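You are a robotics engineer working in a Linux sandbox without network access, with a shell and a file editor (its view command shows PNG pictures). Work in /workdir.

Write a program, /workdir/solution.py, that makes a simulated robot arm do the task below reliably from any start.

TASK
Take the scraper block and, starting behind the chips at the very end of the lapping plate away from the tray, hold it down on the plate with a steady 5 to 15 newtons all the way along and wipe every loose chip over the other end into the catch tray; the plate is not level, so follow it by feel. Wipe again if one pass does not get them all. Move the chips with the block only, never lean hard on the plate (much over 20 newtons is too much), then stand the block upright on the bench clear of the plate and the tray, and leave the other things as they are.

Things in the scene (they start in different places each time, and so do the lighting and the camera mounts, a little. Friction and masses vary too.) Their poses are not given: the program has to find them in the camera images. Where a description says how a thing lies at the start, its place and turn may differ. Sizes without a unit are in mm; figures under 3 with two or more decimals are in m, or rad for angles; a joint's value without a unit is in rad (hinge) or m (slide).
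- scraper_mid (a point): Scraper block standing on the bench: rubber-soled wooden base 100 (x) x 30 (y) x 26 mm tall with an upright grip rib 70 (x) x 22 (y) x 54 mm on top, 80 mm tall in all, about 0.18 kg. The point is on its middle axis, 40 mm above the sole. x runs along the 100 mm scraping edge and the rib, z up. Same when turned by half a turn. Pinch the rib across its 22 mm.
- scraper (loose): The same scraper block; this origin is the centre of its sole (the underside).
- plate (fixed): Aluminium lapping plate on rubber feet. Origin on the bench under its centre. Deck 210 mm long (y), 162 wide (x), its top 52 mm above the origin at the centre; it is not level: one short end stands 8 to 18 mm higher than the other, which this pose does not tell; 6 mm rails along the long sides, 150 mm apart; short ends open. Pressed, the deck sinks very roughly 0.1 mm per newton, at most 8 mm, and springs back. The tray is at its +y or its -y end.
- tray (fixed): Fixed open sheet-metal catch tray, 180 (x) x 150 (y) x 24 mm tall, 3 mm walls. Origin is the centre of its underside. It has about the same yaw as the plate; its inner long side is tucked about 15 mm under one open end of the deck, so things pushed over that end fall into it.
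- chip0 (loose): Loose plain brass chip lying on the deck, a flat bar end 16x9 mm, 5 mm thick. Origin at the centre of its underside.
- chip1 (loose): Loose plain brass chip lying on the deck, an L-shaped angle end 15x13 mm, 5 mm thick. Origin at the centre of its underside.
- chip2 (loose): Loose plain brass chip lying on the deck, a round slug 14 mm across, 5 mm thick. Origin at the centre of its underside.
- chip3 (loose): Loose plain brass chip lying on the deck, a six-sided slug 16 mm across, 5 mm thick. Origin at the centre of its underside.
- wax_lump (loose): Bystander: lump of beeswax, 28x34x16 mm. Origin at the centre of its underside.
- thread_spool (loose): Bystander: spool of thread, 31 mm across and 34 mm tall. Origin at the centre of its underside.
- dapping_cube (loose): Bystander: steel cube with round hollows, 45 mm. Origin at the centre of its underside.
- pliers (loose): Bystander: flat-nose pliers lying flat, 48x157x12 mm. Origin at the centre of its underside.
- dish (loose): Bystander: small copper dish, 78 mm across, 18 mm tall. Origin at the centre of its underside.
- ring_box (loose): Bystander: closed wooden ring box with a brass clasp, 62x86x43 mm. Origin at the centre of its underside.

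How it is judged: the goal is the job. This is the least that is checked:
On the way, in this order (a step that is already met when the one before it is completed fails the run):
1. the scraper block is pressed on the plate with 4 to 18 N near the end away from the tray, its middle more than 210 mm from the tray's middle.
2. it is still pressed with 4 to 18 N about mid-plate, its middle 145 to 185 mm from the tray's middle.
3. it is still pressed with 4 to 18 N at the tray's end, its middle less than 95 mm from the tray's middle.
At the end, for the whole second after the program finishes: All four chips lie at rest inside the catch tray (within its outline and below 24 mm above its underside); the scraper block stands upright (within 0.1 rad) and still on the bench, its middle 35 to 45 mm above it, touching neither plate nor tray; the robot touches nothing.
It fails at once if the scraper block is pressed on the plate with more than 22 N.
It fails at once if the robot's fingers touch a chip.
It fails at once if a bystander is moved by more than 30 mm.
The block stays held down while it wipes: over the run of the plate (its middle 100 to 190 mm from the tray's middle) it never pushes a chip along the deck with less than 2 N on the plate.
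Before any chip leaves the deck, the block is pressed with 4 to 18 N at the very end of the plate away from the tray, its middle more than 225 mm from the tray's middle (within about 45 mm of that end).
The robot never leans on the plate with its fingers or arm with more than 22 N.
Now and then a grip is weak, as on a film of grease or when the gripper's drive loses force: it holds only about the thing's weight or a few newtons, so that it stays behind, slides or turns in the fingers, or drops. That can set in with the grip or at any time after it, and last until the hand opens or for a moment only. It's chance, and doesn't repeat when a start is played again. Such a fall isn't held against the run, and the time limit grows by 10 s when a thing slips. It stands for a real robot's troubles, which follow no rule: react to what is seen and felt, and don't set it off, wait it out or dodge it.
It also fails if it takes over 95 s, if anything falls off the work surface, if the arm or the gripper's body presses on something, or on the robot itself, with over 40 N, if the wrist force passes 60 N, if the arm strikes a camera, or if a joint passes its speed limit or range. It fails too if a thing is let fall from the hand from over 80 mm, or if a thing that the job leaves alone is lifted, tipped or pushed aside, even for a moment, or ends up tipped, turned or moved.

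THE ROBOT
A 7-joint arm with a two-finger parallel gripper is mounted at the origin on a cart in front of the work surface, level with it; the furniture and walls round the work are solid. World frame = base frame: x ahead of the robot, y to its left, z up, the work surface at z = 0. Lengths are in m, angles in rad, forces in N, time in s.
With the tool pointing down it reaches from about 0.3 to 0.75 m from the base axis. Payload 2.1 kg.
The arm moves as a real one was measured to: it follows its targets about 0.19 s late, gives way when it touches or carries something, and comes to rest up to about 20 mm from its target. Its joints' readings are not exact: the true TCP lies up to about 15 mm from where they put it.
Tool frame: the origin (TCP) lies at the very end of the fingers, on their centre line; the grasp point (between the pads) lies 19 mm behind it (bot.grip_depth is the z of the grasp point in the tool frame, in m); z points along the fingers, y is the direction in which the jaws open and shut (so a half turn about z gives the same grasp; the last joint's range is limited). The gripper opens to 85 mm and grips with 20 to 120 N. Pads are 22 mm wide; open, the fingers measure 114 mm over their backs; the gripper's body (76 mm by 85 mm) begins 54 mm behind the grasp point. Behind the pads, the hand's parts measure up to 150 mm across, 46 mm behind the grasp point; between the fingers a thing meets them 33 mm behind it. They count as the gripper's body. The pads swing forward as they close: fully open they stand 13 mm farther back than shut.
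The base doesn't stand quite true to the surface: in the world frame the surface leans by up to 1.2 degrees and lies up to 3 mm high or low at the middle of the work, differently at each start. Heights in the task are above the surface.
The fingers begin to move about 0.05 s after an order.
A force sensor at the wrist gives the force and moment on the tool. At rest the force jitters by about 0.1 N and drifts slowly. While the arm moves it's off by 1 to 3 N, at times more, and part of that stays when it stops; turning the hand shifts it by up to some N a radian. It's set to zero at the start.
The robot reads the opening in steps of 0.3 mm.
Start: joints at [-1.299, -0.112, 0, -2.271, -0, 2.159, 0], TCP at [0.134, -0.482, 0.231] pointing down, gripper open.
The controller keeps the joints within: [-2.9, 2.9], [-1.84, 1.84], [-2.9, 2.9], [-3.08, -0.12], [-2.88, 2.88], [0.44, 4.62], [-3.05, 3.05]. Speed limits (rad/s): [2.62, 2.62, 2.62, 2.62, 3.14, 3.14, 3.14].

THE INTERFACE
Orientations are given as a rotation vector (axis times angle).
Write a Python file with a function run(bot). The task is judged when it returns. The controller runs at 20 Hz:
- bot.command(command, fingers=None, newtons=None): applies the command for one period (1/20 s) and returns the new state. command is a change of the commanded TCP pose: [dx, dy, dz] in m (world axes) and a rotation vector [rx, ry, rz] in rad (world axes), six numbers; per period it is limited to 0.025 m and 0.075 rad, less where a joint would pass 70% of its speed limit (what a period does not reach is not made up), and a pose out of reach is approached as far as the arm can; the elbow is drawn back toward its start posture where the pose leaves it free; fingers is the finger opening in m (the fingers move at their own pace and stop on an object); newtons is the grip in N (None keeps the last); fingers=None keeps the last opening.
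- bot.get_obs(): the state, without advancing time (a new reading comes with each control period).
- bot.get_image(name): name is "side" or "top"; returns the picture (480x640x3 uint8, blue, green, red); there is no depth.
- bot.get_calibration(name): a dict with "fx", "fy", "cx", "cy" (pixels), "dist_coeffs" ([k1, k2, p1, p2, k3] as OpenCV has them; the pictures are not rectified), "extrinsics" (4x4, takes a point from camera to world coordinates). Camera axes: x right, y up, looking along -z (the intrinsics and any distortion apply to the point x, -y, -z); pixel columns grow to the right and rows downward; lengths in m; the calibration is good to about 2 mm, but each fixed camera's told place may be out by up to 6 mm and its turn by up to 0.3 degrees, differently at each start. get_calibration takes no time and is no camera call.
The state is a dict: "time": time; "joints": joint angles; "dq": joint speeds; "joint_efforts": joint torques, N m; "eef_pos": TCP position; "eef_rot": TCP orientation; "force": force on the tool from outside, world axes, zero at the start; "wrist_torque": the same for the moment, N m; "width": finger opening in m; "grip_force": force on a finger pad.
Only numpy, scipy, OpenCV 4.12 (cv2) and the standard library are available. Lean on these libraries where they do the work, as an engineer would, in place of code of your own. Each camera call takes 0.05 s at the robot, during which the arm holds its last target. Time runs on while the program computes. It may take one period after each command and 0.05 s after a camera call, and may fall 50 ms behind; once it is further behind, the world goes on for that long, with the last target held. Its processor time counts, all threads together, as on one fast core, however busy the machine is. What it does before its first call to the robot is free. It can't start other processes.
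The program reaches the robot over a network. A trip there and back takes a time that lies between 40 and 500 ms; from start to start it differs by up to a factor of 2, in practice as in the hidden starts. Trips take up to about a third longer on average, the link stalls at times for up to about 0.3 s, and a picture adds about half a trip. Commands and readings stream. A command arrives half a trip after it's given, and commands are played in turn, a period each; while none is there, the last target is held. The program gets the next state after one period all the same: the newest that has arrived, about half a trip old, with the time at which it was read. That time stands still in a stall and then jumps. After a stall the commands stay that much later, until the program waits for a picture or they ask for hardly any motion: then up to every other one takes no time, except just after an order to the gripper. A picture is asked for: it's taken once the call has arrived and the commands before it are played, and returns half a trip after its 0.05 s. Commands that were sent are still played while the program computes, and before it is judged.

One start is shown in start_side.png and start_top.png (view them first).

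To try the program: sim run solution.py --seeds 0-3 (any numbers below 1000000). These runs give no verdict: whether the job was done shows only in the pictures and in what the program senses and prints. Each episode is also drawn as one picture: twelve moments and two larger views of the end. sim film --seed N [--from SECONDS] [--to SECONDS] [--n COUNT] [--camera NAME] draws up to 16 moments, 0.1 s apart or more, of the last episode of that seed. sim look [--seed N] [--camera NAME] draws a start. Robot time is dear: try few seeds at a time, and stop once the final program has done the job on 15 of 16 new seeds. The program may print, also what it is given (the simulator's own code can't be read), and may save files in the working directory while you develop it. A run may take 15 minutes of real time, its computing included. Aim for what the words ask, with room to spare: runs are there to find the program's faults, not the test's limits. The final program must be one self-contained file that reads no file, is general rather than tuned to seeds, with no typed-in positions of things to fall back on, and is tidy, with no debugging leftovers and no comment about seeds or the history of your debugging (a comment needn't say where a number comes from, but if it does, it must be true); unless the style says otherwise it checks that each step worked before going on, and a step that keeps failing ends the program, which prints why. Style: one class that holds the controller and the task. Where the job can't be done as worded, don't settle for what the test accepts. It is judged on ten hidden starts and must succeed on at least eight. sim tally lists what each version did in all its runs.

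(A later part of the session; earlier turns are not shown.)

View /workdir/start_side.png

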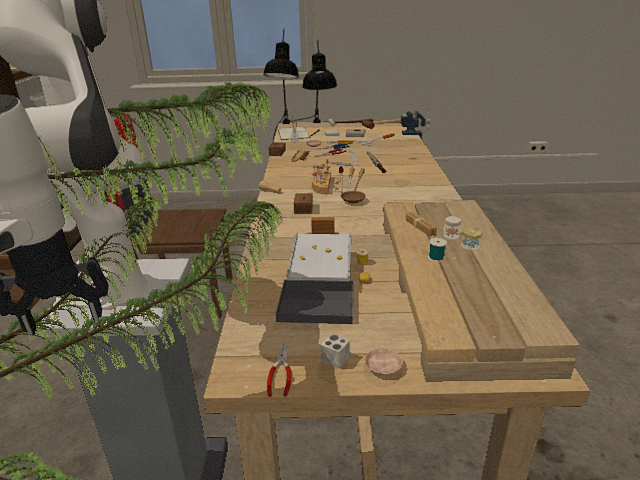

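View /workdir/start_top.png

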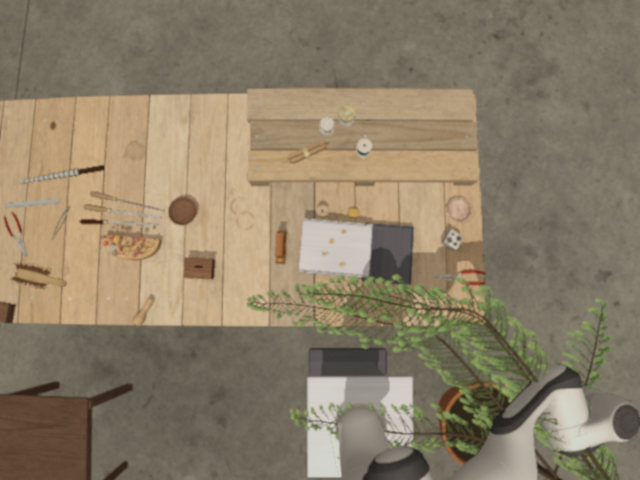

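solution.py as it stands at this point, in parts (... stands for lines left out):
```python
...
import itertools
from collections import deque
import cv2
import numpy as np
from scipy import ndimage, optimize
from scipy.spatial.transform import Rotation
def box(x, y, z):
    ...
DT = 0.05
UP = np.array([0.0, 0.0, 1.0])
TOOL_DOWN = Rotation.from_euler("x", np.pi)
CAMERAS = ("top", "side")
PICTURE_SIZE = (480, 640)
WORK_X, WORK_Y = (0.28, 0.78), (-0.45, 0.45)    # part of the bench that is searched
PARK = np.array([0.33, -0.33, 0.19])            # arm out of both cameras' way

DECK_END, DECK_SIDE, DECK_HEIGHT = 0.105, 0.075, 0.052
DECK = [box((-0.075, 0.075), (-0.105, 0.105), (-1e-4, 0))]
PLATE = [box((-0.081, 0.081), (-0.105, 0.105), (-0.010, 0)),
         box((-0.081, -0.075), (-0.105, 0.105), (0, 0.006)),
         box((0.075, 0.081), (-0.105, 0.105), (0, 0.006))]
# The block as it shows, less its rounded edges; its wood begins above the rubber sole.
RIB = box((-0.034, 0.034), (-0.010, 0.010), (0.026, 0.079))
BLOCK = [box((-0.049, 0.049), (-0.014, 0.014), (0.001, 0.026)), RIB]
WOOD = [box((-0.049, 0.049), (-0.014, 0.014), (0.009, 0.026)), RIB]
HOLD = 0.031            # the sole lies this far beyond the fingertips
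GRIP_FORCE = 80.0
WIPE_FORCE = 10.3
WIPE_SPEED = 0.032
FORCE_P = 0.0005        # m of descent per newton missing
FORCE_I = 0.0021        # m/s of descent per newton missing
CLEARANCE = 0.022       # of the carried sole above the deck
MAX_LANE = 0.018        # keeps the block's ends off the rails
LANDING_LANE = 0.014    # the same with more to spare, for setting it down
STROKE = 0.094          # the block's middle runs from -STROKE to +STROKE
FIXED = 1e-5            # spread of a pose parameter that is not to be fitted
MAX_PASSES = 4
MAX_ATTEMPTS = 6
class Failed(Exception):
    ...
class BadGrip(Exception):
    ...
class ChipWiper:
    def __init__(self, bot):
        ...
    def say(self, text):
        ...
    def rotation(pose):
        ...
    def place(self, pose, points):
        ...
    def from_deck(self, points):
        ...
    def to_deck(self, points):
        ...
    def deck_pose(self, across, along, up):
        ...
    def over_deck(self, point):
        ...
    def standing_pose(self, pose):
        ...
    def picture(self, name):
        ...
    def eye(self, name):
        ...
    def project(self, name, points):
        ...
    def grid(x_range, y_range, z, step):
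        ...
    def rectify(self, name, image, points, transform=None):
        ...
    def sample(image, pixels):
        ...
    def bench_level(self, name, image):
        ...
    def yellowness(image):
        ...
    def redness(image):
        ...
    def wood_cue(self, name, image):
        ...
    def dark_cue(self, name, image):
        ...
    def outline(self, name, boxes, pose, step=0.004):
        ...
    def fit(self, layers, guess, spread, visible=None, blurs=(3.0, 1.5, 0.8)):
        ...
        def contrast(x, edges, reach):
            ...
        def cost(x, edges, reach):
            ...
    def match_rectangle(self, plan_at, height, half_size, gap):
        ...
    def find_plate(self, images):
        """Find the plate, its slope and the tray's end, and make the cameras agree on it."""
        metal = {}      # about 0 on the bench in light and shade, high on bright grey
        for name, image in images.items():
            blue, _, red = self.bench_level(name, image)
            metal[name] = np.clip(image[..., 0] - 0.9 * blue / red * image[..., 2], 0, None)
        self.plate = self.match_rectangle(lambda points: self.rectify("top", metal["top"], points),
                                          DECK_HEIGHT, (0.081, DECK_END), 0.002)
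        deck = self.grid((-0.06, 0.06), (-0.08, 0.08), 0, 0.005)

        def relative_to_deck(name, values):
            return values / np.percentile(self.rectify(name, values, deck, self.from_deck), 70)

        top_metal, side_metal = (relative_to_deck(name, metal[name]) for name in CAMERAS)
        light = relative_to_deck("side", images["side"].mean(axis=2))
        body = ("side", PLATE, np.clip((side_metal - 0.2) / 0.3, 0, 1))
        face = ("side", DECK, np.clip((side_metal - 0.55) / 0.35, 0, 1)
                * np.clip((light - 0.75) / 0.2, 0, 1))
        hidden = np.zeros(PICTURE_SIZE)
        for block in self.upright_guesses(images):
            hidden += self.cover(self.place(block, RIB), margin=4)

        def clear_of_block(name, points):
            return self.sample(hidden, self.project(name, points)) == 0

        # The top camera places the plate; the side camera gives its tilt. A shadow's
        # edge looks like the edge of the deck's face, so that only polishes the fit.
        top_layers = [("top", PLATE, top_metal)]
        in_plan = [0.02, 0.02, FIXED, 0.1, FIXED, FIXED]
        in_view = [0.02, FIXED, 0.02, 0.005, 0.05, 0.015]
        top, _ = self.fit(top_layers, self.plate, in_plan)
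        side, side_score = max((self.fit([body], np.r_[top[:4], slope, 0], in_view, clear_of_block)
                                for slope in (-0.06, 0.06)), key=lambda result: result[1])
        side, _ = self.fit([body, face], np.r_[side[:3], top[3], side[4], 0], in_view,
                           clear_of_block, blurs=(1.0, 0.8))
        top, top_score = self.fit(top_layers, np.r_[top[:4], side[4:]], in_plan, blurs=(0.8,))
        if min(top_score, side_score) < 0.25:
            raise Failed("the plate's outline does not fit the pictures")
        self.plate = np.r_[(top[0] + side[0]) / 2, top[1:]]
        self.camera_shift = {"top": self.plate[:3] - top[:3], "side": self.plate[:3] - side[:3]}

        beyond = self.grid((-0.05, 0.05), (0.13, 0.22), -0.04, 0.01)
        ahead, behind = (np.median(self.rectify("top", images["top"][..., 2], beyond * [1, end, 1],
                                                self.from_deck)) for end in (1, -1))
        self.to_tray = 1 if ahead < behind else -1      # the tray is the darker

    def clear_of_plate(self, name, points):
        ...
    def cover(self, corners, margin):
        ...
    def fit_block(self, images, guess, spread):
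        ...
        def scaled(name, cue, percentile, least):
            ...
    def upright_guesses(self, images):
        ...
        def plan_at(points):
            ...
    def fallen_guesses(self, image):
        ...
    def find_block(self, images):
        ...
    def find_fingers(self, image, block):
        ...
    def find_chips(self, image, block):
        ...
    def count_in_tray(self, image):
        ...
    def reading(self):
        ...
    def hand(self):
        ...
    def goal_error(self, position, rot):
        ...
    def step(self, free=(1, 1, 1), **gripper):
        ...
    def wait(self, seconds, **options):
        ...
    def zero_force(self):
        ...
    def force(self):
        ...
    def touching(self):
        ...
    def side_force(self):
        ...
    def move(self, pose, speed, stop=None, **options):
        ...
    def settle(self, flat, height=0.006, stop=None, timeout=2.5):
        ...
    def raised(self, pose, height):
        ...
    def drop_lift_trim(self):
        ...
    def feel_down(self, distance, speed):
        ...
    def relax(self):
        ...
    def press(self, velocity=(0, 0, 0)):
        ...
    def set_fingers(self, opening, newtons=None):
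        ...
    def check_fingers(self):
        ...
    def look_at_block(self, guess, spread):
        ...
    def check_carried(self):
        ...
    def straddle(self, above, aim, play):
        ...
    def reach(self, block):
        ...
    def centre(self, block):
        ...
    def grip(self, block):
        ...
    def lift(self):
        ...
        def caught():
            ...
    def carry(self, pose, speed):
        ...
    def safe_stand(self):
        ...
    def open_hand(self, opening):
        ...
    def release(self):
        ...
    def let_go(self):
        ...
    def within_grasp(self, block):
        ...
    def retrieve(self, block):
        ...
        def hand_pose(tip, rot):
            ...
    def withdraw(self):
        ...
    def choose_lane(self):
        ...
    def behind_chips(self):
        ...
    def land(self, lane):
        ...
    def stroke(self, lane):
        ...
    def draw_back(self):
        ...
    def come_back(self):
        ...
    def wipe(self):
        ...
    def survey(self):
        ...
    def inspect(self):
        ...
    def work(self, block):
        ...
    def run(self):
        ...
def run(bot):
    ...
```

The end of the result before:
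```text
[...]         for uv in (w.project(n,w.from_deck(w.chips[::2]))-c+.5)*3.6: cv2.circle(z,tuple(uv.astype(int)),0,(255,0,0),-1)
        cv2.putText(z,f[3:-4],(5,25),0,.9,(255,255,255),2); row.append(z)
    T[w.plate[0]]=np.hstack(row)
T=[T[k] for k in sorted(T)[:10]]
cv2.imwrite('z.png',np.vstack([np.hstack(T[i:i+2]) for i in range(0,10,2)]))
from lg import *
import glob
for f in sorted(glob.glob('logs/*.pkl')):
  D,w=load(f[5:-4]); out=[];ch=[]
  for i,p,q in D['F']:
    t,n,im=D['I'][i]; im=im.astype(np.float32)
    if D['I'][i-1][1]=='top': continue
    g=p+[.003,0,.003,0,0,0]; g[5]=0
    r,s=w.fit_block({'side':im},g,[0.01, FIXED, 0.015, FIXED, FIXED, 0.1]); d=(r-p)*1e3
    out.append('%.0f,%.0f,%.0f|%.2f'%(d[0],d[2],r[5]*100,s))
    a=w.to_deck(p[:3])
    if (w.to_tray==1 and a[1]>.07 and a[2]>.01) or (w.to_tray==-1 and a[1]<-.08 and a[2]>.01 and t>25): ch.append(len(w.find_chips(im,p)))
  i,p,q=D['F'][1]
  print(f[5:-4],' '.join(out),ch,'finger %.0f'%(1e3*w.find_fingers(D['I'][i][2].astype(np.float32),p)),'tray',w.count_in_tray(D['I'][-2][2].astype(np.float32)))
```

```bash
cd /workdir && sed -n 308,630p solution.py
```

```bash
cd /workdir && cat off.py; diff v1.py solution.py; ls d | wc -l; cat cap.py
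```

```text
    def cover(self, corners, margin):
        """1 where a body may hide the deck from the side camera, with a margin in pixels."""
        corners = self.to_deck(corners)
        corners[:, 2] = corners[:, 2].clip(min=0)
        pixels = self.project("side", self.from_deck(corners))
        hull = cv2.convexHull(pixels.round().astype(np.int32))
        mask = cv2.fillConvexPoly(np.zeros(PICTURE_SIZE, np.float32), hull, 1)
        return cv2.polylines(mask, [hull], True, 1, 2 * margin + 1)

    def fit_block(self, images, guess, spread):
        """Fit the block to one or both cameras, with each cue scaled to its level on the rib."""
        rib = self.place(guess, np.mgrid[-0.03:0.03:15j, 0:0:1j, 0.04:0.075:8j].reshape(3, -1).T)

        def scaled(name, cue, percentile, least):
            on_rib = self.sample(cue, self.project(name, rib))
            return cue / max(np.percentile(on_rib, percentile), least)

        wood = {name: np.clip((scaled(name, self.wood_cue(name, image), 80, 0.06) - 0.15) / 0.7, 0, 1)
                for name, image in images.items()}
        dark = scaled("side", self.dark_cue("side", images["side"]), 50, 0.3)
        dark = np.clip((dark - 0.55) / 0.3, 0, 1)       # shadows stay below this
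        layers = [(name, WOOD, wood[name]) for name in images]
        layers.append(("side", BLOCK, np.maximum(dark, wood["side"])))
        return self.fit(layers, guess, spread, self.clear_of_plate)

    def upright_guesses(self, images):
        """Where a standing rib best matches both cameras, on the bench and on the deck."""
        top = np.clip(self.wood_cue("top", images["top"]) - 0.03, 0, 0.1)
        side = np.clip(self.dark_cue("side", images["side"]), 0.15, 0.5)

        def plan_at(points):
            return self.rectify("top", top, points) * self.rectify("side", side, points)

        for height in (0, DECK_HEIGHT):
            guess = self.match_rectangle(plan_at, height + 0.06, (0.035, 0.011), 0.013)
            guess[2] = height
            if self.over_deck(guess[:3]) == (height > 0):
                yield self.standing_pose(guess) if height else guess

    def fallen_guesses(self, image):
        """Leaning and lying poses that suit the patch of wood nearest the block's place."""
        points = self.grid(WORK_X, WORK_Y, 0.03, 0.003)
        wood = (self.rectify("top", self.wood_cue("top", image), points) > 0.05).astype(np.uint8)
        labels, count = ndimage.label(cv2.morphologyEx(wood, cv2.MORPH_OPEN, np.ones((5, 5))))
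        patches = [points[labels == i + 1][:, :2].astype(np.float32) for i in range(count)]
        patches = [patch for patch in patches if len(patch) > 120]
        if not patches:
            return
        patch = min(patches, key=lambda p: np.linalg.norm(p.mean(axis=0) - self.home[:2]))
        middle, _, angle = cv2.minAreaRect(patch)
        yaw = self.home[3] + np.radians((angle - np.degrees(self.home[3]) + 45) % 90 - 45)
        for lean in (-1.5, -0.8, -0.4, 0.4, 0.8, 1.5):
            pose = np.array([*middle, self.home[2] + 0.015 * abs(np.sin(lean)), yaw, lean, 0])
            pose[:2] -= self.rotation(pose).apply(0.04 * UP)[:2]
            yield pose

    def find_block(self, images):
        """Pose of the block, which may have fallen over once it has been handled."""
        pose, score = max((self.fit_block(images, guess, [0.02, 0.02, 0.004, 0.3, 0.005, 0.005])
                           for guess in self.upright_guesses(images)),
                          key=lambda result: result[1], default=(None, 0))
        if self.home is not None and not (score > 0.6 and self.within_grasp(pose)):
            score += 0.04       # a fallen pose has to fit clearly better
            for guess in self.fallen_guesses(images["top"]):
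                fallen, fit = self.fit_block(images, guess, [0.02, 0.02, 0.002, 0.3, 0.3, 0.01])
                under_plate = not self.clear_of_plate("top", self.place(fallen, [0.075 * UP]))[0]
                if fit > score and not under_plate:
                    pose, score = fallen, fit
        if score < 0.3:
            raise Failed("the scraper block is not to be seen")
        return pose

    def find_fingers(self, image, block):
        """How far along the rib the near finger hides the wood from the side camera."""
        x = np.arange(-0.033, 0.0331, 0.001)
        face = np.array([[(u, -0.011, z) for u in x] for z in (0.073, 0.076, 0.079)])
        profile = self.rectify("side", self.redness(image), face,
                               lambda points: self.place(block, points)).mean(axis=0)
        hidden = np.clip((0.015 - np.abs(x[:, None] - x)) / 0.004, 0, 1)
        return x[np.argmax(hidden @ (np.percentile(profile, [15, 85]).mean() - profile))]

    def find_chips(self, image, block):
        """Deck coordinates of every point of the deck that the side camera sees a chip on."""
        points = self.grid((-0.074, 0.075), (-0.102, 0.115), 0, 0.002)      # and the brink
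        yellow = self.yellowness(image)
        yellow, red, hidden = (self.rectify("side", values, points, self.from_deck) for values in (
            yellow - self.bench_level("side", yellow), cv2.GaussianBlur(self.redness(image), (0, 0), 0.7),
            self.cover(self.place(block, np.vstack(BLOCK)), margin=2)))
        brass = (yellow > 0.14) & (red > np.median(red)) & (hidden == 0)    # leaves are not red
        points = points[ndimage.binary_opening(brass, np.ones((3, 3)))]
        sight = self.to_deck(self.eye("side")) - points
        return points + sight * (0.0025 / sight[:, 2:])     # at half a chip's height

    def count_in_tray(self, image):
        """Number of brass spots the top camera sees in the tray.

        Chips that touch count as one, and those under the deck's end are not seen.
        """
        points = self.grid((-0.07, 0.071), (0.10, 0.215), -0.047, 0.002)
        blue, green, red = self.rectify("top", image, points, self.from_deck).transpose(2, 0, 1)
        warmth = (red - blue) / (red + blue)
        brass = (warmth > np.median(warmth) + 0.12) & (red > 0.95 * green)
        return ndimage.label(ndimage.binary_opening(brass))[1]

    # ---------------------------------------------------------------- controller

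    def reading(self):
        """Sole position and block orientation as the joints have them."""
        rot = Rotation.from_rotvec(self.obs["eef_rot"]) * TOOL_DOWN
        return self.obs["eef_pos"] - rot.apply(HOLD * UP), rot

    def hand(self):
        """The scene pose that the block has if it is held properly."""
        position, rot = self.reading()
        return np.r_[position + self.offset, rot.as_euler("ZXY") - [0, 0, self.roll]]

    def goal_error(self, position, rot):
        return np.r_[self.goal - position, (self.goal_rot * rot.inv()).as_rotvec()]

    def step(self, free=(1, 1, 1), **gripper):
        """One period toward the goal. Only `free` axes have their position error trimmed."""
        travel = np.abs(self.goal_error(*self.recent_goals[0]))
        self.recent_goals.append((self.goal, self.goal_rot))
        if self.fresh and np.linalg.norm(travel[:3]) < 0.035:
            error = self.goal_error(*self.reading())
            if not any(free):       # a pressed sole settles its own tilt
                error[3:] -= np.clip(error[3:], -0.012, 0.012)
            resting = travel < [0.003] * 3 + [0.01] * 3
            limit = np.array([0.03] * 3 + [0.06] * 3)
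            self.trim = np.clip(self.trim + 1.5 * DT * error * resting * np.r_[free, 1, 1, 1],
                                -limit, limit)
        position = self.goal + self.goal_rot.apply(HOLD * UP) + self.trim[:3]
        rot = Rotation.from_rotvec(self.trim[3:]) * self.goal_rot
        change = np.r_[position - self.sent[0], (rot * self.sent[1].inv()).as_rotvec()]
        self.sent, before = (position, rot), self.obs["time"]
        self.obs = self.bot.command(change, **gripper)
        self.fresh = self.obs["time"] > before
        self.forces.append(self.obs["force"])

    def wait(self, seconds, **options):
        for _ in range(round(seconds / DT)):
            self.step(**options)

    def zero_force(self):
        self.tare = np.mean(self.forces, axis=0)

    def force(self):
        """Upward force on the tool since `zero_force`."""
        return np.mean(list(self.forces)[-2:], axis=0)[2] - self.tare[2]

    def touching(self):
        """Whether something pushes up by more than the sensor errs during a move."""
        return self.force() > 5

    def side_force(self):
        return np.linalg.norm((np.mean(self.forces, axis=0) - self.tare)[:2])

    def move(self, pose, speed, stop=None, **options):
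        """Glide to a scene pose. Returns False if `stop()` cut the move short."""
        start, start_rot = self.goal, self.goal_rot
        shift = pose[:3] - self.offset - start
        turn = (self.rotation(pose + [0, 0, 0, 0, 0, self.roll]) * start_rot.inv()).as_rotvec()
        seconds = max(np.linalg.norm(shift) / speed, np.linalg.norm(turn) / 0.6, 0.4)
        for t in np.linspace(0, 1, round(seconds / DT) + 1)[1:]:
            share = t * t * (3 - 2 * t)
            self.goal = start + share * shift
            self.goal_rot = Rotation.from_rotvec(share * turn) * start_rot
            self.step(**options)
            if stop and stop():
                return False
        return True

    def settle(self, flat, height=0.006, stop=None, timeout=2.5):
        """Wait for the arm to reach its goal. Returns False if `stop()` came first."""
        tolerance, good = [flat, flat, height, 0.02, 0.015, 0.03], 0
        for _ in range(round(timeout / DT)):
            self.step()
            if stop and stop():
                return False
            good = good + 1 if np.all(np.abs(self.goal_error(*self.reading())) < tolerance) else 0
            if good >= 3:
                return True
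        if np.linalg.norm(self.goal_error(*self.reading())[:3]) > 0.015:
            raise Failed("the arm does not get where it is sent")
        return True

    def raised(self, pose, height):
        return pose + np.r_[height * UP, 0, 0, 0]

    def drop_lift_trim(self):
        """What it took to lift the arm against its joints' friction is too much going down."""
        self.trim[2] = min(self.trim[2], 0)

    def feel_down(self, distance, speed):
        """Sink until something pushes back and the hand stops."""
        self.drop_lift_trim()
        heights = deque([self.reading()[0][2]], maxlen=4)
        floor = heights[0] - distance
        while self.force() < 3 or len(heights) < 4 or np.ptp(heights) > 0.001:
            if heights[-1] < floor or self.goal[2] < floor - 0.03:
                raise BadGrip("nothing met the hand on its way down")
            if self.obs["width"] < 0.01:
                raise BadGrip("the block has dropped")
            if self.force() < 8:
                self.goal = self.goal - speed * DT * UP
            self.step(free=(1, 1, 0))
            heights.append(self.reading()[0][2])

    def relax(self):
        """Stop pushing: make the goal where the hand is."""
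        self.goal = self.reading()[0]
        self.wait(0.3, free=(0, 0, 0))

    def press(self, velocity=(0, 0, 0)):
        """One period of holding the block down while moving over the deck."""
        self.goal = self.goal + self.from_deck(np.multiply(velocity, DT)) - self.plate[:3]
        if self.fresh:
            error = WIPE_FORCE - self.force()
            self.goal[2] -= FORCE_P * (error - self.force_error) + FORCE_I * error * DT
            self.force_error = error
        self.step(free=(0, 0, 0))

    def set_fingers(self, opening, newtons=None):
        """Order the fingers and wait until they have got there or rest on something."""
        start, grips = self.obs["time"], deque([0.0], maxlen=3)
        while self.obs["time"] < start + 1.5:
            self.step(free=(0, 0, 0), fingers=opening, newtons=newtons)
            if self.fresh:
                grips.append(self.obs["grip_force"])
            arrived = abs(self.obs["width"] - opening) < 0.001
            blocked = opening == 0 and min(grips) > 1 and np.ptp(grips) < 0.1 * max(grips)
            if self.obs["time"] > start + 0.3 and (arrived or blocked):
                return

    # ------------------------------------------------------------------ the block

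    def check_fingers(self):
        if not 0.017 < self.obs["width"] < 0.026:
            raise BadGrip(f"the fingers stand {self.obs['width'] * 1000:.0f} mm apart")
        if self.obs["grip_force"] < 0.8 * GRIP_FORCE:
            raise BadGrip("the fingers have lost their force")

    def look_at_block(self, guess, spread):
        """Fit the block in a side picture. Returns its pose, and the picture."""
        image = self.picture("side")
        pose, score = self.fit_block({"side": image}, guess, spread)
        if score < 0.2:
            raise BadGrip("the block is not where the hand is")
        return pose, image

    def check_carried(self):
        """See that the block still hangs in the fingers as it was gripped."""
        self.check_fingers()
        hand = self.hand()
        block, image = self.look_at_block(hand, [0.01, FIXED, 0.015, FIXED, FIXED, 0.1])
        slip = block - hand
        self.offset[0] += slip[0]
        if abs(slip[2]) > 0.007 or abs(slip[5]) > 0.09:
            raise BadGrip(f"the block slid {-slip[2] * 1000:.0f} mm and turned {slip[5]:.2f} rad")
        return block, image

    def straddle(self, above, aim, play):
        """Lower the open fingers round the rib, trying `play` to either side if one meets it."""
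        jaws = np.r_[self.rotation(aim).apply([0, 1, 0]), 0, 0, 0]
        for shift in (0, -play, play):
            self.move(above + shift * jaws, 0.1)
            self.settle(flat=play / 3)
            self.zero_force()
            if (self.move(aim + shift * jaws, 0.045, self.touching)
                    and self.settle(play / 2, stop=self.touching)):
                return
            self.say("a finger met something on the way down")
            self.move(above + shift * jaws, 0.1)
        raise BadGrip("the fingers do not get round the rib")

    def reach(self, block):
        """Bring the open fingers to either side of the standing block's rib."""
        aim = self.raised(block, 0.03)
        if not self.over_deck(block[:3]):
            away = block[:2] - self.plate[:2]       # leaves a finger room beside the plate
            aim[:2] += 0.002 * away / np.linalg.norm(away)
        self.move(self.raised(aim, 0.105), 0.3, fingers=0.074)
        self.straddle(self.raised(aim, 0.055), aim, 0.012)

    def centre(self, block):
        """Pinch the rib lightly, which draws the block to the middle of the jaws."""
        aim = np.r_[self.hand()[:2], block[2] + 0.012, block[3:5], 0]
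        for _ in range(3):
            self.drop_lift_trim()
            self.zero_force()
            self.move(aim, 0.04, self.touching, fingers=0.056)
            self.settle(flat=0.004, stop=self.touching)
            self.zero_force()
            self.set_fingers(0, newtons=30)
            if self.obs["width"] < 0.017:
                raise BadGrip("the fingers closed beside the rib")
            if self.obs["width"] < 0.023:
                return
            self.say("the block sits askew in the jaws")
            jaws = self.rotation(block).apply([0, 1, 0])
            aim[:3] += 0.007 * np.sign(jaws @ (self.obs["force"] - self.tare)) * jaws
            self.set_fingers(0.056)
        raise BadGrip("the fingers do not close flat on the rib")

    def grip(self, block):
        """Take a deep, central grip on the standing block and tie the readings to it."""
        self.centre(block)
        block = np.r_[block[:3], self.hand()[3:5], block[5]]
        block, image = self.look_at_block(block, [0.01, 0.015, FIXED, FIXED, FIXED, FIXED])
        along_rib = self.find_fingers(image, block)
        self.offset[:2] += (self.place(block, [along_rib, 0, 0]) - self.hand()[:3])[:2]

        self.set_fingers(0.027)
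        self.zero_force()
        middle = np.r_[block[:2], self.goal[2] + self.offset[2], block[3:5], 0]
        self.move(middle, 0.03, free=(1, 1, 0))
        self.wait(0.2, free=(1, 1, 0))
        self.feel_down(0.04, 0.016)                 # fingertips onto the block's shoulders
        seated = self.reading()[0][2]
        self.goal = np.r_[self.goal[:2], seated + 0.004]    # back off, so the rib's top stays free
        while self.reading()[0][2] < seated + 0.0012 and self.goal[2] < seated + 0.03:
            self.goal = self.goal + 0.012 * DT * UP
            self.step(free=(1, 1, 0))
```

```text
import pickle,numpy as np,time,sys
from solution import *
np.set_printoptions(precision=4,suppress=True,linewidth=200)
class B:
    def __init__(s,D): s.D=D
    def get_obs(s): return dict(time=0,eef_pos=np.zeros(3),eef_rot=np.array([np.pi,0,0]),force=np.zeros(3))
    def get_calibration(s,n): return s.D['c'+n]
    def get_image(s,n): return s.D[n][0]
if __name__=='__main__':
  for k in range(12):
    w=ChipWiper(B(pickle.load(open(f'd/s{k}.pkl','rb')))); t=time.process_time(); w.survey()
    print(k,w.plate,w.to_tray,w.to_deck(w.home[:3]),len(w.chips),w.chips.min(0)[:2],w.chips.max(0)[:2],'%.3f'%w.choose_lane(),'%.2f'%(time.process_time()-t))
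27a28
> PICTURE_SIZE = (480, 640)
36,38c37,40
< # The block's wood as it shows: without the rubber sole and the rounded edges.
< BLOCK = [box((-0.049, 0.049), (-0.014, 0.014), (0.009, 0.026)),
<          box((-0.034, 0.034), (-0.010, 0.010), (0.026, 0.079))]
---
> # The block as it shows, less its rounded edges; its wood begins above the rubber sole.
> RIB = box((-0.034, 0.034), (-0.010, 0.010), (0.026, 0.079))
> BLOCK = [box((-0.049, 0.049), (-0.014, 0.014), (0.001, 0.026)), RIB]
> WOOD = [box((-0.049, 0.049), (-0.014, 0.014), (0.009, 0.026)), RIB]
166,167c168,169
<     def redness(self, name, image):
<         """How much redder than the bench each pixel is: about 0.1 on the block's wood."""
---
>     @staticmethod
>     def redness(image):
169,170c171,181
<         ratio = (red - green) / (red + green + 20)
<         return np.clip(ratio - self.bench_level(name, ratio), 0, 0.2)
---
>         return (red - green) / (red + green + 20)
> 
>     def wood_cue(self, name, image):
>         """How much redder than the bench each pixel is: about 0.1 on the block."""
>         redness = self.redness(image)
>         return np.clip(redness - self.bench_level(name, redness), 0, 0.2)
> 
>     def dark_cue(self, name, image):
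>         """How much less blue than the bench each pixel is. This outlasts glare."""
>         blue = np.log(image[..., 0] + 15)
>         return np.clip(self.bench_level(name, blue) - blue, 0, None)
226,238c237,253
<     def spot_deck(self, image):
<         """Rough pose of the deck: the largest bright grey patch in the top picture."""
<         step = 0.004
<         plan = self.rectify("top", image, self.grid(WORK_X, WORK_Y, DECK_HEIGHT, step))
<         yellow, blue = self.yellowness(plan), plan[..., 0]
<         mask = (yellow < np.median(yellow) - 0.18) & (blue > 1.1 * np.median(blue))
<         mask = cv2.morphologyEx(mask.astype(np.uint8), cv2.MORPH_OPEN, np.ones((3, 3)))
<         patches = cv2.findContours(mask, cv2.RETR_EXTERNAL, cv2.CHAIN_APPROX_NONE)[0]
<         if not patches:
<             raise Failed("the plate is not to be seen")
<         (u, v), (width, length), angle = cv2.minAreaRect(max(patches, key=cv2.contourArea))
<         yaw = np.radians((angle + (90 if width > length else 0) + 90) % 180 - 90)
<         return np.array([WORK_X[0] + u * step, WORK_Y[0] + v * step, DECK_HEIGHT, yaw, 0, 0])
---
>     def match_rectangle(self, plan_at, height, half_size, gap):
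>         """Rough pose of the rectangle on which a plan view is high, and low a `gap` around it."""
>         step, band = 0.004, 0.018
>         points = self.grid(WORK_X, WORK_Y, height, step)
>         plan = plan_at(points)
>         reach = step * np.ceil((np.hypot(*half_size) + gap + band) / step)
>         window = self.grid((-reach, reach + step / 2), (-reach, reach + step / 2), 0, step)
>         matches = []
>         for yaw in np.arange(-np.pi / 2, np.pi / 2, np.pi / 32):
>             turned = window @ Rotation.from_euler("z", yaw).as_matrix()
>             outside = (np.abs(turned[..., :2]) - half_size).max(axis=2)
>             core, ring = outside < 0, (outside > gap) & (outside < gap + band)
>             match = cv2.filter2D(plan, -1, core / core.sum() - ring / ring.sum(),
>                                  borderType=cv2.BORDER_CONSTANT)
>             _, peak, _, (u, v) = cv2.minMaxLoc(match)
>             matches.append((peak, *points[v, u], yaw, 0, 0))
>         return np.array(max(matches)[1:])
242,243c257,263
<         self.plate = self.spot_deck(images["top"])
<         middle = self.grid((-0.05, 0.05), (-0.07, 0.07), 0, 0.01)
---
>         metal = {}      # about 0 on the bench in light and shade, high on bright grey
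>         for name, image in images.items():
>             blue, _, red = self.bench_level(name, image)
>             metal[name] = np.clip(image[..., 0] - 0.9 * blue / red * image[..., 2], 0, None)
>         self.plate = self.match_rectangle(lambda points: self.rectify("top", metal["top"], points),
>                                           DECK_HEIGHT, (0.081, DECK_END), 0.002)
>         deck = self.grid((-0.06, 0.06), (-0.08, 0.08), 0, 0.005)
246c266
<             return values / np.median(self.rectify(name, values, middle, self.from_deck))
---
>             return values / np.percentile(self.rectify(name, values, deck, self.from_deck), 70)
248,251c268
<         metal = {}
<         for name, image in images.items():
<             blue, _, red = self.bench_level(name, image)
<             metal[name] = relative_to_deck(name, image[..., 0] - 0.8 * blue / red * image[..., 2])
---
>         top_metal, side_metal = (relative_to_deck(name, metal[name]) for name in CAMERAS)
253,256c270,275
<         body = np.clip((metal["side"] - 0.25) / 0.3, 0, 1)
<         face = np.clip((metal["side"] - 0.6) / 0.35, 0, 1) * np.clip((light - 0.75) / 0.2, 0, 1)
<         wood = (self.redness("side", images["side"]) > 0.05).astype(np.uint8)
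<         wood = cv2.dilate(cv2.medianBlur(wood, 5), np.ones((9, 5)))
---
>         body = ("side", PLATE, np.clip((side_metal - 0.2) / 0.3, 0, 1))
>         face = ("side", DECK, np.clip((side_metal - 0.55) / 0.35, 0, 1)
>                 * np.clip((light - 0.75) / 0.2, 0, 1))
>         hidden = np.zeros(PICTURE_SIZE)
>         for block in self.upright_guesses(images):
>             hidden += self.cover(self.place(block, RIB), margin=4)
259c278
<             return self.sample(wood, self.project(name, points)) == 0
---
>             return self.sample(hidden, self.project(name, points)) == 0
261c280,282
<         top_layers = [("top", PLATE, metal["top"])]
---
>         # The top camera places the plate; the side camera gives its tilt. A shadow's
>         # edge looks like the edge of the deck's face, so that only polishes the fit.
>         top_layers = [("top", PLATE, top_metal)]
262a284
>         in_view = [0.02, FIXED, 0.02, 0.005, 0.05, 0.015]
264,267c286,289
<         side, side_score = max(
<             (self.fit([("side", PLATE, body), ("side", DECK, face)], np.r_[top[:4], slope, 0],
<                       [0.02, FIXED, 0.02, 0.005, 0.05, 0.015], clear_of_block)
<              for slope in (-0.06, 0.06)), key=lambda result: result[1])
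---
>         side, side_score = max((self.fit([body], np.r_[top[:4], slope, 0], in_view, clear_of_block)
>                                 for slope in (-0.06, 0.06)), key=lambda result: result[1])
>         side, _ = self.fit([body, face], np.r_[side[:3], top[3], side[4], 0], in_view,
>                            clear_of_block, blurs=(1.0, 0.8))
286,287c308,318
<     def fit_block(self, redness, guess, spread):
<         """Fit the block to some cameras' redness, scaled to the block's own, which glare lowers."""
---
>     def cover(self, corners, margin):
>         """1 where a body may hide the deck from the side camera, with a margin in pixels."""
>         corners = self.to_deck(corners)
>         corners[:, 2] = corners[:, 2].clip(min=0)
>         pixels = self.project("side", self.from_deck(corners))
>         hull = cv2.convexHull(pixels.round().astype(np.int32))
>         mask = cv2.fillConvexPoly(np.zeros(PICTURE_SIZE, np.float32), hull, 1)
>         return cv2.polylines(mask, [hull], True, 1, 2 * margin + 1)
> 
>     def fit_block(self, images, guess, spread):
>         """Fit the block to one or both cameras, with each cue scaled to its level on the rib."""
289,292c320,330
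<         layers = []
<         for name, image in redness.items():
<             level = max(np.percentile(self.sample(image, self.project(name, rib)), 80), 0.05)
<             layers.append((name, BLOCK, np.clip((image / level - 0.15) / 0.7, 0, 1)))
---
> 
>         def scaled(name, cue, percentile, least):
>             on_rib = self.sample(cue, self.project(name, rib))
>             return cue / max(np.percentile(on_rib, percentile), least)
> 
>         wood = {name: np.clip((scaled(name, self.wood_cue(name, image), 80, 0.06) - 0.15) / 0.7, 0, 1)
>                 for name, image in images.items()}
>         dark = scaled("side", self.dark_cue("side", images["side"]), 50, 0.3)
>         dark = np.clip((dark - 0.55) / 0.3, 0, 1)       # shadows stay below this
>         layers = [(name, WOOD, wood[name]) for name in images]
>         layers.append(("side", BLOCK, np.maximum(dark, wood["side"])))
295c333
<     def upright_guesses(self, redness):
---
>     def upright_guesses(self, images):
297,298c335,340
<         step = 0.004
<         window = self.grid((-0.072, 0.074), (-0.072, 0.074), 0, step)
---
>         top = np.clip(self.wood_cue("top", images["top"]) - 0.03, 0, 0.1)
>         side = np.clip(self.dark_cue("side", images["side"]), 0.15, 0.5)
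> 
>         def plan_at(points):
>             return self.rectify("top", top, points) * self.rectify("side", side, points)
> 
300,311c342,343
<             points = self.grid(WORK_X, WORK_Y, height + 0.06, step)
<             plan = np.prod([self.rectify(name, redness[name], points).clip(0.02, 0.1) - 0.02
<                             for name in CAMERAS], axis=0)
<             matches = []
<             for yaw in np.arange(-np.pi / 2, np.pi / 2, np.pi / 16):
<                 turned = window @ Rotation.from_euler("z", yaw).as_matrix()
<                 x, y = np.abs(turned[..., 0]), np.abs(turned[..., 1])
<                 rib, around = (x < 0.035) & (y < 0.011), (x < 0.06) & (y > 0.022) & (y < 0.04)
<                 match = cv2.filter2D(plan, -1, rib / rib.sum() - around / around.sum())
<                 _, peak, _, (u, v) = cv2.minMaxLoc(match)
<                 matches.append((peak, *points[v, u, :2], height, yaw, 0, 0))
<             guess = np.array(max(matches)[1:])
---
>             guess = self.match_rectangle(plan_at, height + 0.06, (0.035, 0.011), 0.013)
>             guess[2] = height
315c347
<     def fallen_guesses(self, redness):
---
>     def fallen_guesses(self, image):
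318c350
<         wood = (self.rectify("top", redness["top"], points) > 0.05).astype(np.uint8)
---
>         wood = (self.rectify("top", self.wood_cue("top", image), points) > 0.05).astype(np.uint8)
334,336c366,367
<         redness = {name: self.redness(name, image) for name, image in images.items()}
<         pose, score = max((self.fit_block(redness, guess, [0.02, 0.02, 0.004, 0.3, 0.005, 0.005])
<                            for guess in self.upright_guesses(redness)),
---
>         pose, score = max((self.fit_block(images, guess, [0.02, 0.02, 0.004, 0.3, 0.005, 0.005])
>                            for guess in self.upright_guesses(images)),
340,341c371,372
<             for guess in self.fallen_guesses(redness):
<                 fallen, fit = self.fit_block(redness, guess, [0.02, 0.02, 0.002, 0.3, 0.3, 0.01])
---
>             for guess in self.fallen_guesses(images["top"]):
>                 fallen, fit = self.fit_block(images, guess, [0.02, 0.02, 0.002, 0.3, 0.3, 0.01])
353c384
<         profile = self.rectify("side", self.redness("side", image), face,
---
>         profile = self.rectify("side", self.redness(image), face,
356c387
<         return x[np.argmax(hidden @ (0.5 * np.percentile(profile, 85) - profile))]
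---
>         return x[np.argmax(hidden @ (np.percentile(profile, [15, 85]).mean() - profile))]
359a391
>         points = self.grid((-0.074, 0.075), (-0.102, 0.115), 0, 0.002)      # and the brink
361,370c393,397
<         brass = (yellow > self.bench_level("side", yellow) + 0.2).astype(np.float32)
<         corners = self.to_deck(self.place(block, np.vstack(BLOCK)))
<         corners[:, 2] = corners[:, 2].clip(min=0)       # only what is above the deck can hide it
<         pixels = self.project("side", self.from_deck(corners))
<         hull = cv2.convexHull(pixels.round().astype(np.int32))
<         cv2.fillConvexPoly(brass, hull, 0)
<         cv2.polylines(brass, [hull], True, 0, 5)
<         points = self.grid((-0.074, 0.075), (-0.102, 0.115), 0, 0.002)    # and the brink
<         mask = (self.rectify("side", brass, points, self.from_deck) > 0.5).astype(np.uint8)
<         points = points[cv2.morphologyEx(mask, cv2.MORPH_OPEN, np.ones((3, 3))) > 0]
---
>         yellow, red, hidden = (self.rectify("side", values, points, self.from_deck) for values in (
>             yellow - self.bench_level("side", yellow), cv2.GaussianBlur(self.redness(image), (0, 0), 0.7),
>             self.cover(self.place(block, np.vstack(BLOCK)), margin=2)))
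>         brass = (yellow > 0.14) & (red > np.median(red)) & (hidden == 0)    # leaves are not red
>         points = points[ndimage.binary_opening(brass, np.ones((3, 3)))]
375,379c402,410
<         """Number of brass spots the top camera sees in the tray; touching chips are one."""
<         points = self.grid((-0.075, 0.076), (0.095, 0.225), -0.047, 0.002)
<         plan = self.rectify("top", image, points, self.from_deck)
<         warm = plan[..., 2] - plan[..., 0]
<         return ndimage.label((warm > np.median(warm) + 30) & (plan[..., 2] > plan[..., 1]))[1]
---
>         """Number of brass spots the top camera sees in the tray.
> 
>         Chips that touch count as one, and those under the deck's end are not seen.
>         """
>         points = self.grid((-0.07, 0.071), (0.10, 0.215), -0.047, 0.002)
>         blue, green, red = self.rectify("top", image, points, self.from_deck).transpose(2, 0, 1)
>         warmth = (red - blue) / (red + blue)
>         brass = (warmth > np.median(warmth) + 0.12) & (red > 0.95 * green)
>         return ndimage.label(ndimage.binary_opening(brass))[1]
522c553
<         pose, score = self.fit_block({"side": self.redness("side", image)}, guess, spread)
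---
>         pose, score = self.fit_block({"side": image}, guess, spread)
83
import pickle
def run(bot):
    D={}
    for n in ('side','top'):
        D[n]=[bot.get_image(n)]; D['c'+n]=bot.get_calibration(n)
    pickle.dump(D,open('d/new.pkl','wb'))
```

```bash
cd /workdir && cp solution.py v2.py && python3 - <<'E'
s=open('solution.py').read()
old=s[s.index("        # The top camera places the plate;"):s.index("        top, top_score = self.fit(top_layers, np.r_[top[:4], side[4:]]")]
new='''        # The top camera places the plate; the side camera gives its tilt. The tray can pass
        # for the plate's body and a shadow for the edge of its face, so several fits compete.
        top_layers = [("top", PLATE, top_metal)]
        in_plan = [0.02, 0.02, FIXED, 0.1, FIXED, FIXED]
        in_view = [0.02, FIXED, 0.02, 0.005, 0.05, 0.015]
        top, _ = self.fit(top_layers, self.plate, in_plan)
        fits = []
        for slope, layers in itertools.product((-0.06, 0.06), ([body], [body, face])):
            rough, _ = self.fit(layers, np.r_[top[:4], slope, 0], in_view, clear_of_block,
                                blurs=(3.0, 1.5))
            fits.append(self.fit([body, face], np.r_[rough[:3], top[3], rough[4], 0], in_view,
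                                 clear_of_block, blurs=(1.0, 0.8)))
        self.dbg=[(round(f[0][4],3),round(f[1],2)) for f in fits]
        side, side_score = max(fits, key=lambda fit: fit[1] * (abs(fit[0][4]) < MAX_SLOPE))
'''
s=s.replace(old,new)
s=s.replace("DECK = [box(","MAX_SLOPE = 0.115       # of the deck, with the bench's own lean\nDECK = [box(",1)
open('solution.py','w').write(s)
E
cat > off3.py <<'E'
from off import *
import glob
for f in sorted(glob.glob('d/s*.pkl'),key=lambda f:int(f[3:-4])):
    D=pickle.load(open(f,'rb')); w=ChipWiper(B(D)); t=time.process_time()
    try: w.survey()
    except Failed as e: print(f,'FAILED',e); continue
    print(f[3:-4],'%.3f'%w.plate[4],w.to_tray,np.round(w.to_deck(w.home[:3])*1e3),len(w.chips),[(float(a),float(b)) for a,b in getattr(w,'dbg',[])],'%.2f'%(time.process_time()-t))
E
OMP_NUM_THREADS=1 python3 off3.py
```

```text
0 0.086 1 [   5. -165.  -40.] 195 [(0.086, 0.6600000262260437), (0.086, 0.6600000262260437), (0.086, 0.6600000262260437), (0.086, 0.6600000262260437)] 1.80
1 0.061 -1 [  -1. -164.  -61.] 203 [(0.061, 0.699999988079071), (0.061, 0.699999988079071), (0.061, 0.699999988079071), (0.061, 0.699999988079071)] 2.03
2 0.086 -1 [   1. -159.  -64.] 215 [(0.086, 0.6700000166893005), (0.086, 0.6700000166893005), (0.087, 0.6700000166893005), (0.086, 0.6700000166893005)] 1.49
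3 0.038 1 [  -6. -165.  -46.] 204 [(0.094, 0.5400000214576721), (0.038, 0.5899999737739563), (0.095, 0.5400000214576721), (0.038, 0.5899999737739563)] 2.64
4 0.067 1 [   2. -164.  -41.] 179 [(0.067, 0.699999988079071), (0.068, 0.699999988079071), (0.068, 0.699999988079071), (0.068, 0.699999988079071)] 1.43
5 0.059 1 [   7. -165.  -47.] 215 [(0.059, 0.6499999761581421), (0.059, 0.6499999761581421), (0.059, 0.6499999761581421), (0.059, 0.6499999761581421)] 1.70
6 0.084 -1 [   3. -163.  -66.] 170 [(0.084, 0.699999988079071), (0.083, 0.699999988079071), (0.083, 0.699999988079071), (0.084, 0.699999988079071)] 2.28
7 0.067 -1 [   3. -159.  -60.] 193 [(0.067, 0.6499999761581421), (0.068, 0.6499999761581421), (0.067, 0.6499999761581421), (0.067, 0.6499999761581421)] 1.85
8 0.076 1 [  -0. -168.  -40.] 171 [(0.076, 0.699999988079071), (0.076, 0.699999988079071), (0.076, 0.699999988079071), (0.076, 0.699999988079071)] 1.27
9 0.069 -1 [   4. -164.  -64.] 188 [(0.069, 0.6200000047683716), (0.07, 0.6200000047683716), (0.069, 0.6200000047683716), (0.069, 0.6200000047683716)] 1.83
10 0.074 1 [   7. -164.  -41.] 161 [(0.074, 0.6700000166893005), (0.074, 0.6700000166893005), (0.074, 0.6700000166893005), (0.074, 0.6700000166893005)] 1.86
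11 0.044 1 [   1. -167.  -44.] 196 [(0.044, 0.5799999833106995), (0.044, 0.5799999833106995), (0.044, 0.5799999833106995), (0.044, 0.5799999833106995)] 1.93
203 0.047 -1 [   4. -163.  -61.] 191 [(0.047, 0.6399999856948853), (0.046, 0.6399999856948853), (0.047, 0.6399999856948853), (0.046, 0.6399999856948853)] 1.80
300 0.078 1 [  -0. -167.  -40.] 213 [(0.163, 0.4699999988079071), (0.079, 0.5699999928474426), (0.163, 0.4699999988079071), (0.078, 0.5699999928474426)] 1.57
301 0.076 1 [   4. -166.  -40.] 181 [(0.076, 0.5899999737739563), (0.076, 0.5899999737739563), (0.076, 0.5899999737739563), (0.076, 0.5899999737739563)] 1.73
302 0.045 -1 [  -2. -164.  -60.] 207 [(0.048, 0.6800000071525574), (0.045, 0.6899999976158142), (-0.058, 0.5600000023841858), (0.046, 0.6899999976158142)] 2.47
303 0.072 1 [  -2. -167.  -40.] 179 [(0.072, 0.7200000286102295), (0.072, 0.7200000286102295), (0.072, 0.7200000286102295), (0.072, 0.7200000286102295)] 1.79
304 0.059 -1 [   7. -160.  -60.] 200 [(0.059, 0.6499999761581421), (0.059, 0.6499999761581421), (0.059, 0.6499999761581421), (0.058, 0.6499999761581421)] 2.13
305 0.061 1 [   3. -165.  -48.] 197 [(0.061, 0.6800000071525574), (0.061, 0.6800000071525574), (0.061, 0.6800000071525574), (0.061, 0.6800000071525574)] 2.24
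306 0.104 1 [   1. -169.  -39.] 174 [(0.104, 0.6600000262260437), (0.104, 0.6600000262260437), (0.104, 0.6600000262260437), (0.104, 0.6600000262260437)] 1.67
307 0.076 1 [  -6. -166.  -43.] 203 [(0.075, 0.5199999809265137), (0.076, 0.5199999809265137), (0.076, 0.5199999809265137), (0.076, 0.5199999809265137)] 2.24
308 0.044 -1 [  -6. -164.  -61.] 195 [(0.045, 0.6700000166893005), (0.046, 0.6700000166893005), (0.044, 0.6700000166893005), (0.045, 0.6700000166893005)] 2.11
309 0.067 -1 [   1. -163.  -61.] 189 [(0.067, 0.7699999809265137), (0.067, 0.7699999809265137), (0.067, 0.7699999809265137), (0.067, 0.7699999809265137)] 1.50
310 0.041 1 [  -6. -166.  -43.] 188 [(0.041, 0.5699999928474426), (0.041, 0.5699999928474426), (0.041, 0.5699999928474426), (0.041, 0.5699999928474426)] 1.34
311 0.042 1 [  -5. -165.  -43.] 206 [(0.042, 0.6000000238418579), (0.042, 0.6000000238418579), (0.196, 0.47999998927116394), (0.043, 0.6000000238418579)] 1.55
312 0.045 -1 [  -4. -160.  -63.] 213 [(0.045, 0.699999988079071), (0.045, 0.699999988079071), (0.045, 0.699999988079071), (0.045, 0.699999988079071)] 1.67
313 0.067 1 [  -1. -165.  -42.] 202 [(0.145, 0.5699999928474426), (0.067, 0.6299999952316284), (0.146, 0.5600000023841858), (0.067, 0.6299999952316284)] 1.84
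314 0.043 1 [   1. -165.  -47.] 201 [(0.043, 0.6000000238418579), (0.043, 0.6000000238418579), (0.043, 0.6000000238418579), (0.043, 0.6000000238418579)] 2.42
315 0.088 -1 [   2. -161.  -68.] 191 [(0.088, 0.6800000071525574), (0.088, 0.6800000071525574), (0.088, 0.6800000071525574), (0.088, 0.6800000071525574)] 2.42
316 0.038 1 [   3. -163.  -46.] 222 [(0.039, 0.5899999737739563), (0.038, 0.5899999737739563), (0.039, 0.5899999737739563), (0.038, 0.5899999737739563)] 1.35
317 0.032 1 [   4. -165.  -46.] 192 [(0.031, 0.5799999833106995), (0.032, 0.5799999833106995), (0.032, 0.5799999833106995), (0.032, 0.5799999833106995)] 1.49
318 0.058 -1 [  -1. -164.  -61.] 186 [(0.058, 0.6899999976158142), (0.058, 0.6899999976158142), (0.058, 0.6899999976158142), (0.058, 0.6899999976158142)] 1.42
319 0.061 -1 [  -2. -163.  -62.] 184 [(0.061, 0.7900000214576721), (0.061, 0.7900000214576721), (0.061, 0.7900000214576721), (0.061, 0.7900000214576721)] 1.51
320 0.059 1 [   3. -166.  -44.] 175 [(0.059, 0.7099999785423279), (0.059, 0.7099999785423279), (0.059, 0.7099999785423279), (0.059, 0.7099999785423279)] 1.28
321 0.071 -1 [   3. -162.  -63.] 193 [(0.072, 0.7300000190734863), (0.071, 0.7300000190734863), (0.072, 0.7300000190734863), (0.071, 0.7300000190734863)] 1.88
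322 0.047 -1 [  -6. -161.  -63.] 195 [(0.047, 0.7099999785423279), (0.047, 0.7099999785423279), (0.047, 0.7099999785423279), (0.047, 0.7099999785423279)] 1.56
323 0.034 1 [  -1. -165.  -45.] 161 [(0.034, 0.6800000071525574), (0.034, 0.6800000071525574), (0.034, 0.6800000071525574), (0.034, 0.6800000071525574)] 2.25
324 0.080 1 [   6. -166.  -42.] 191 [(0.08, 0.7099999785423279), (0.08, 0.7099999785423279), (0.08, 0.7099999785423279), (0.08, 0.7099999785423279)] 2.41
325 0.041 -1 [  -5. -163.  -59.] 196 [(0.041, 0.6700000166893005), (0.041, 0.6700000166893005), (0.042, 0.6700000166893005), (0.041, 0.6700000166893005)] 2.30
326 0.067 -1 [  -1. -162.  -60.] 195 [(0.068, 0.7599999904632568), (0.067, 0.7599999904632568), (0.067, 0.7599999904632568), (0.067, 0.7599999904632568)] 2.03
327 0.068 -1 [  -5. -164.  -66.] 175 [(0.068, 0.6600000262260437), (0.068, 0.6600000262260437), (0.068, 0.6600000262260437), (0.068, 0.6600000262260437)] 2.41
328 0.087 1 [  -0. -166.  -41.] 185 [(0.087, 0.699999988079071), (0.087, 0.699999988079071), (0.087, 0.699999988079071), (0.087, 0.699999988079071)] 2.44
329 0.048 -1 [   5. -166.  -62.] 203 [(0.048, 0.6899999976158142), (0.048, 0.6899999976158142), (0.048, 0.6899999976158142), (0.048, 0.6899999976158142)] 1.91
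330 0.079 1 [  -3. -167.  -41.] 174 [(0.079, 0.699999988079071), (0.079, 0.699999988079071), (0.079, 0.699999988079071), (0.079, 0.699999988079071)] 1.85
331 0.093 -1 [  -2. -162.  -65.] 195 [(0.092, 0.6499999761581421), (0.093, 0.6499999761581421), (0.093, 0.6499999761581421), (0.093, 0.6499999761581421)] 2.11
332 0.041 1 [   4. -164.  -45.] 192 [(0.041, 0.6600000262260437), (0.041, 0.6600000262260437), (0.041, 0.6600000262260437), (0.041, 0.6600000262260437)] 2.16
333 0.095 -1 [  -0. -163.  -65.] 196 [(0.095, 0.7300000190734863), (0.095, 0.7300000190734863), (0.095, 0.7300000190734863), (0.095, 0.7300000190734863)] 2.20
334 0.046 -1 [  -2. -164.  -62.] 217 [(0.046, 0.6600000262260437), (0.046, 0.6600000262260437), (0.046, 0.6600000262260437), (0.046, 0.6600000262260437)] 1.57
335 0.074 -1 [  -3. -160.  -66.] 187 [(0.074, 0.6200000047683716), (0.073, 0.6200000047683716), (0.074, 0.6200000047683716), (0.073, 0.6200000047683716)] 2.29
336 0.053 -1 [  -1. -163.  -61.] 137 [(0.053, 0.6800000071525574), (0.053, 0.6800000071525574), (0.053, 0.6800000071525574), (0.053, 0.6800000071525574)] 2.07
337 0.045 -1 [   4. -166.  -64.] 200 [(0.045, 0.7200000286102295), (0.045, 0.7200000286102295), (0.046, 0.7200000286102295), (0.045, 0.7200000286102295)] 1.87
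338 0.087 1 [   3. -167.  -40.] 180 [(0.087, 0.6800000071525574), (0.087, 0.6800000071525574), (0.087, 0.6800000071525574), (0.087, 0.6800000071525574)] 2.17
339 0.028 -1 [  -0. -162.  -60.] 181 [(0.029, 0.699999988079071), (0.028, 0.699999988079071), (0.029, 0.699999988079071), (0.028, 0.699999988079071)] 2.04
400 0.074 1 [  -0. -166.  -40.] 201 [(0.07, 0.6700000166893005), (0.072, 0.6700000166893005), (0.068, 0.6700000166893005), (0.074, 0.6700000166893005)] 2.50
401 0.092 1 [  -4. -165.  -40.] 192 [(0.092, 0.6100000143051147), (0.092, 0.6100000143051147), (0.092, 0.6100000143051147), (0.092, 0.6100000143051147)] 2.55
402 0.066 -1 [  -7. -161.  -65.] 203 [(0.066, 0.6499999761581421), (0.066, 0.6499999761581421), (0.066, 0.6499999761581421), (0.066, 0.6499999761581421)] 1.80
403 0.070 1 [  -2. -165.  -42.] 221 [(0.07, 0.6399999856948853), (0.07, 0.6399999856948853), (0.07, 0.6399999856948853), (0.069, 0.6399999856948853)] 1.51
404 0.062 -1 [  -2. -159.  -62.] 195 [(0.062, 0.7300000190734863), (0.062, 0.7300000190734863), (0.062, 0.7300000190734863), (0.062, 0.7300000190734863)] 2.27
405 0.057 1 [  -5. -165.  -42.] 212 [(0.058, 0.6000000238418579), (0.059, 0.6000000238418579), (0.058, 0.6000000238418579), (0.057, 0.6000000238418579)] 1.87
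406 0.094 1 [  -2. -167.  -39.] 193 [(0.094, 0.7200000286102295), (0.095, 0.7200000286102295), (0.094, 0.7300000190734863), (0.094, 0.7300000190734863)] 2.08
407 0.030 -1 [  -6. -164.  -59.] 197 [(0.031, 0.7099999785423279), (0.031, 0.7099999785423279), (0.031, 0.7099999785423279), (0.03, 0.7099999785423279)] 1.94
408 0.072 -1 [   0. -163.  -62.] 165 [(0.072, 0.6600000262260437), (0.071, 0.6600000262260437), (0.072, 0.6600000262260437), (0.071, 0.6600000262260437)] 2.01
409 0.046 -1 [  -5. -162.  -59.] 110 [(0.046, 0.6899999976158142), (0.046, 0.6899999976158142), (0.046, 0.6899999976158142), (0.046, 0.6899999976158142)] 1.66
410 0.074 -1 [   1. -165.  -63.] 203 [(0.074, 0.6700000166893005), (0.075, 0.6700000166893005), (0.074, 0.6700000166893005), (0.074, 0.6700000166893005)] 2.03
411 0.080 1 [  -2. -166.  -39.] 188 [(0.08, 0.6299999952316284), (0.08, 0.6299999952316284), (0.08, 0.6299999952316284), (0.08, 0.6299999952316284)] 2.19
412 0.086 -1 [   5. -161.  -63.] 178 [(0.086, 0.75), (0.086, 0.75), (0.086, 0.75), (0.086, 0.75)] 1.74
413 0.095 1 [  -4. -165.  -39.] 185 [(0.096, 0.5699999928474426), (0.095, 0.5699999928474426), (0.096, 0.5699999928474426), (0.095, 0.5699999928474426)] 2.04
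414 0.047 1 [  -2. -168.  -43.] 186 [(0.047, 0.7400000095367432), (0.047, 0.7400000095367432), (0.047, 0.7400000095367432), (0.047, 0.7400000095367432)] 2.29
415 0.074 1 [   2. -167.  -41.] 182 [(0.133, 0.5899999737739563), (0.074, 0.6700000166893005), (0.133, 0.5899999737739563), (0.074, 0.6700000166893005)] 2.35
416 0.041 -1 [   0. -162.  -59.] 201 [(0.041, 0.7200000286102295), (0.04, 0.7200000286102295), (0.041, 0.7200000286102295), (0.041, 0.7200000286102295)] 2.04
417 0.058 1 [  -3. -166.  -41.] 170 [(0.058, 0.75), (0.058, 0.75), (0.058, 0.75), (0.058, 0.75)] 1.86
418 0.077 -1 [   2. -163.  -65.] 174 [(0.077, 0.75), (0.076, 0.7400000095367432), (0.077, 0.75), (0.076, 0.7400000095367432)] 2.35
419 0.076 1 [   2. -165.  -42.] 206 [(0.076, 0.6700000166893005), (0.076, 0.6700000166893005), (0.076, 0.6700000166893005), (0.076, 0.6700000166893005)] 2.14
420 0.050 1 [  -5. -166.  -43.] 188 [(0.05, 0.699999988079071), (0.05, 0.699999988079071), (0.05, 0.699999988079071), (0.05, 0.699999988079071)] 2.14
421 0.050 1 [   2. -163.  -46.] 188 [(0.05, 0.6100000143051147), (0.05, 0.6100000143051147), (0.05, 0.6100000143051147), (0.05, 0.6100000143051147)] 2.38
422 0.036 1 [   3. -163.  -45.] 179 [(0.036, 0.5699999928474426), (0.036, 0.5699999928474426), (0.115, 0.46000000834465027), (0.036, 0.5699999928474426)] 2.13
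423 0.072 -1 [  -2. -162.  -63.] 218 [(0.072, 0.6800000071525574), (0.073, 0.6800000071525574), (-0.121, 0.5400000214576721), (0.073, 0.6800000071525574)] 2.41
424 0.079 1 [   1. -169.  -41.] 206 [(0.079, 0.6399999856948853), (0.079, 0.6399999856948853), (0.079, 0.6399999856948853), (0.079, 0.6399999856948853)] 2.16
425 0.096 -1 [  -2. -161.  -65.] 183 [(0.096, 0.7099999785423279), (0.096, 0.7099999785423279), (0.096, 0.7099999785423279), (0.096, 0.7099999785423279)] 1.78
426 0.051 -1 [   3. -164.  -62.] 162 [(0.051, 0.7200000286102295), (0.051, 0.7200000286102295), (0.051, 0.7200000286102295), (0.051, 0.7200000286102295)] 2.13
427 0.061 1 [  -4. -165.  -44.] 198 [(0.061, 0.6000000238418579), (0.06, 0.6000000238418579), (0.061, 0.6000000238418579), (0.059, 0.6000000238418579)] 1.51
428 0.074 -1 [  -1. -163.  -64.] 206 [(0.074, 0.6499999761581421), (0.074, 0.6499999761581421), (0.074, 0.6499999761581421), (0.074, 0.6499999761581421)] 1.79
429 0.053 -1 [  -3. -164.  -62.] 194 [(0.053, 0.7300000190734863), (0.053, 0.7300000190734863), (0.053, 0.7300000190734863), (0.053, 0.7300000190734863)] 1.99
```

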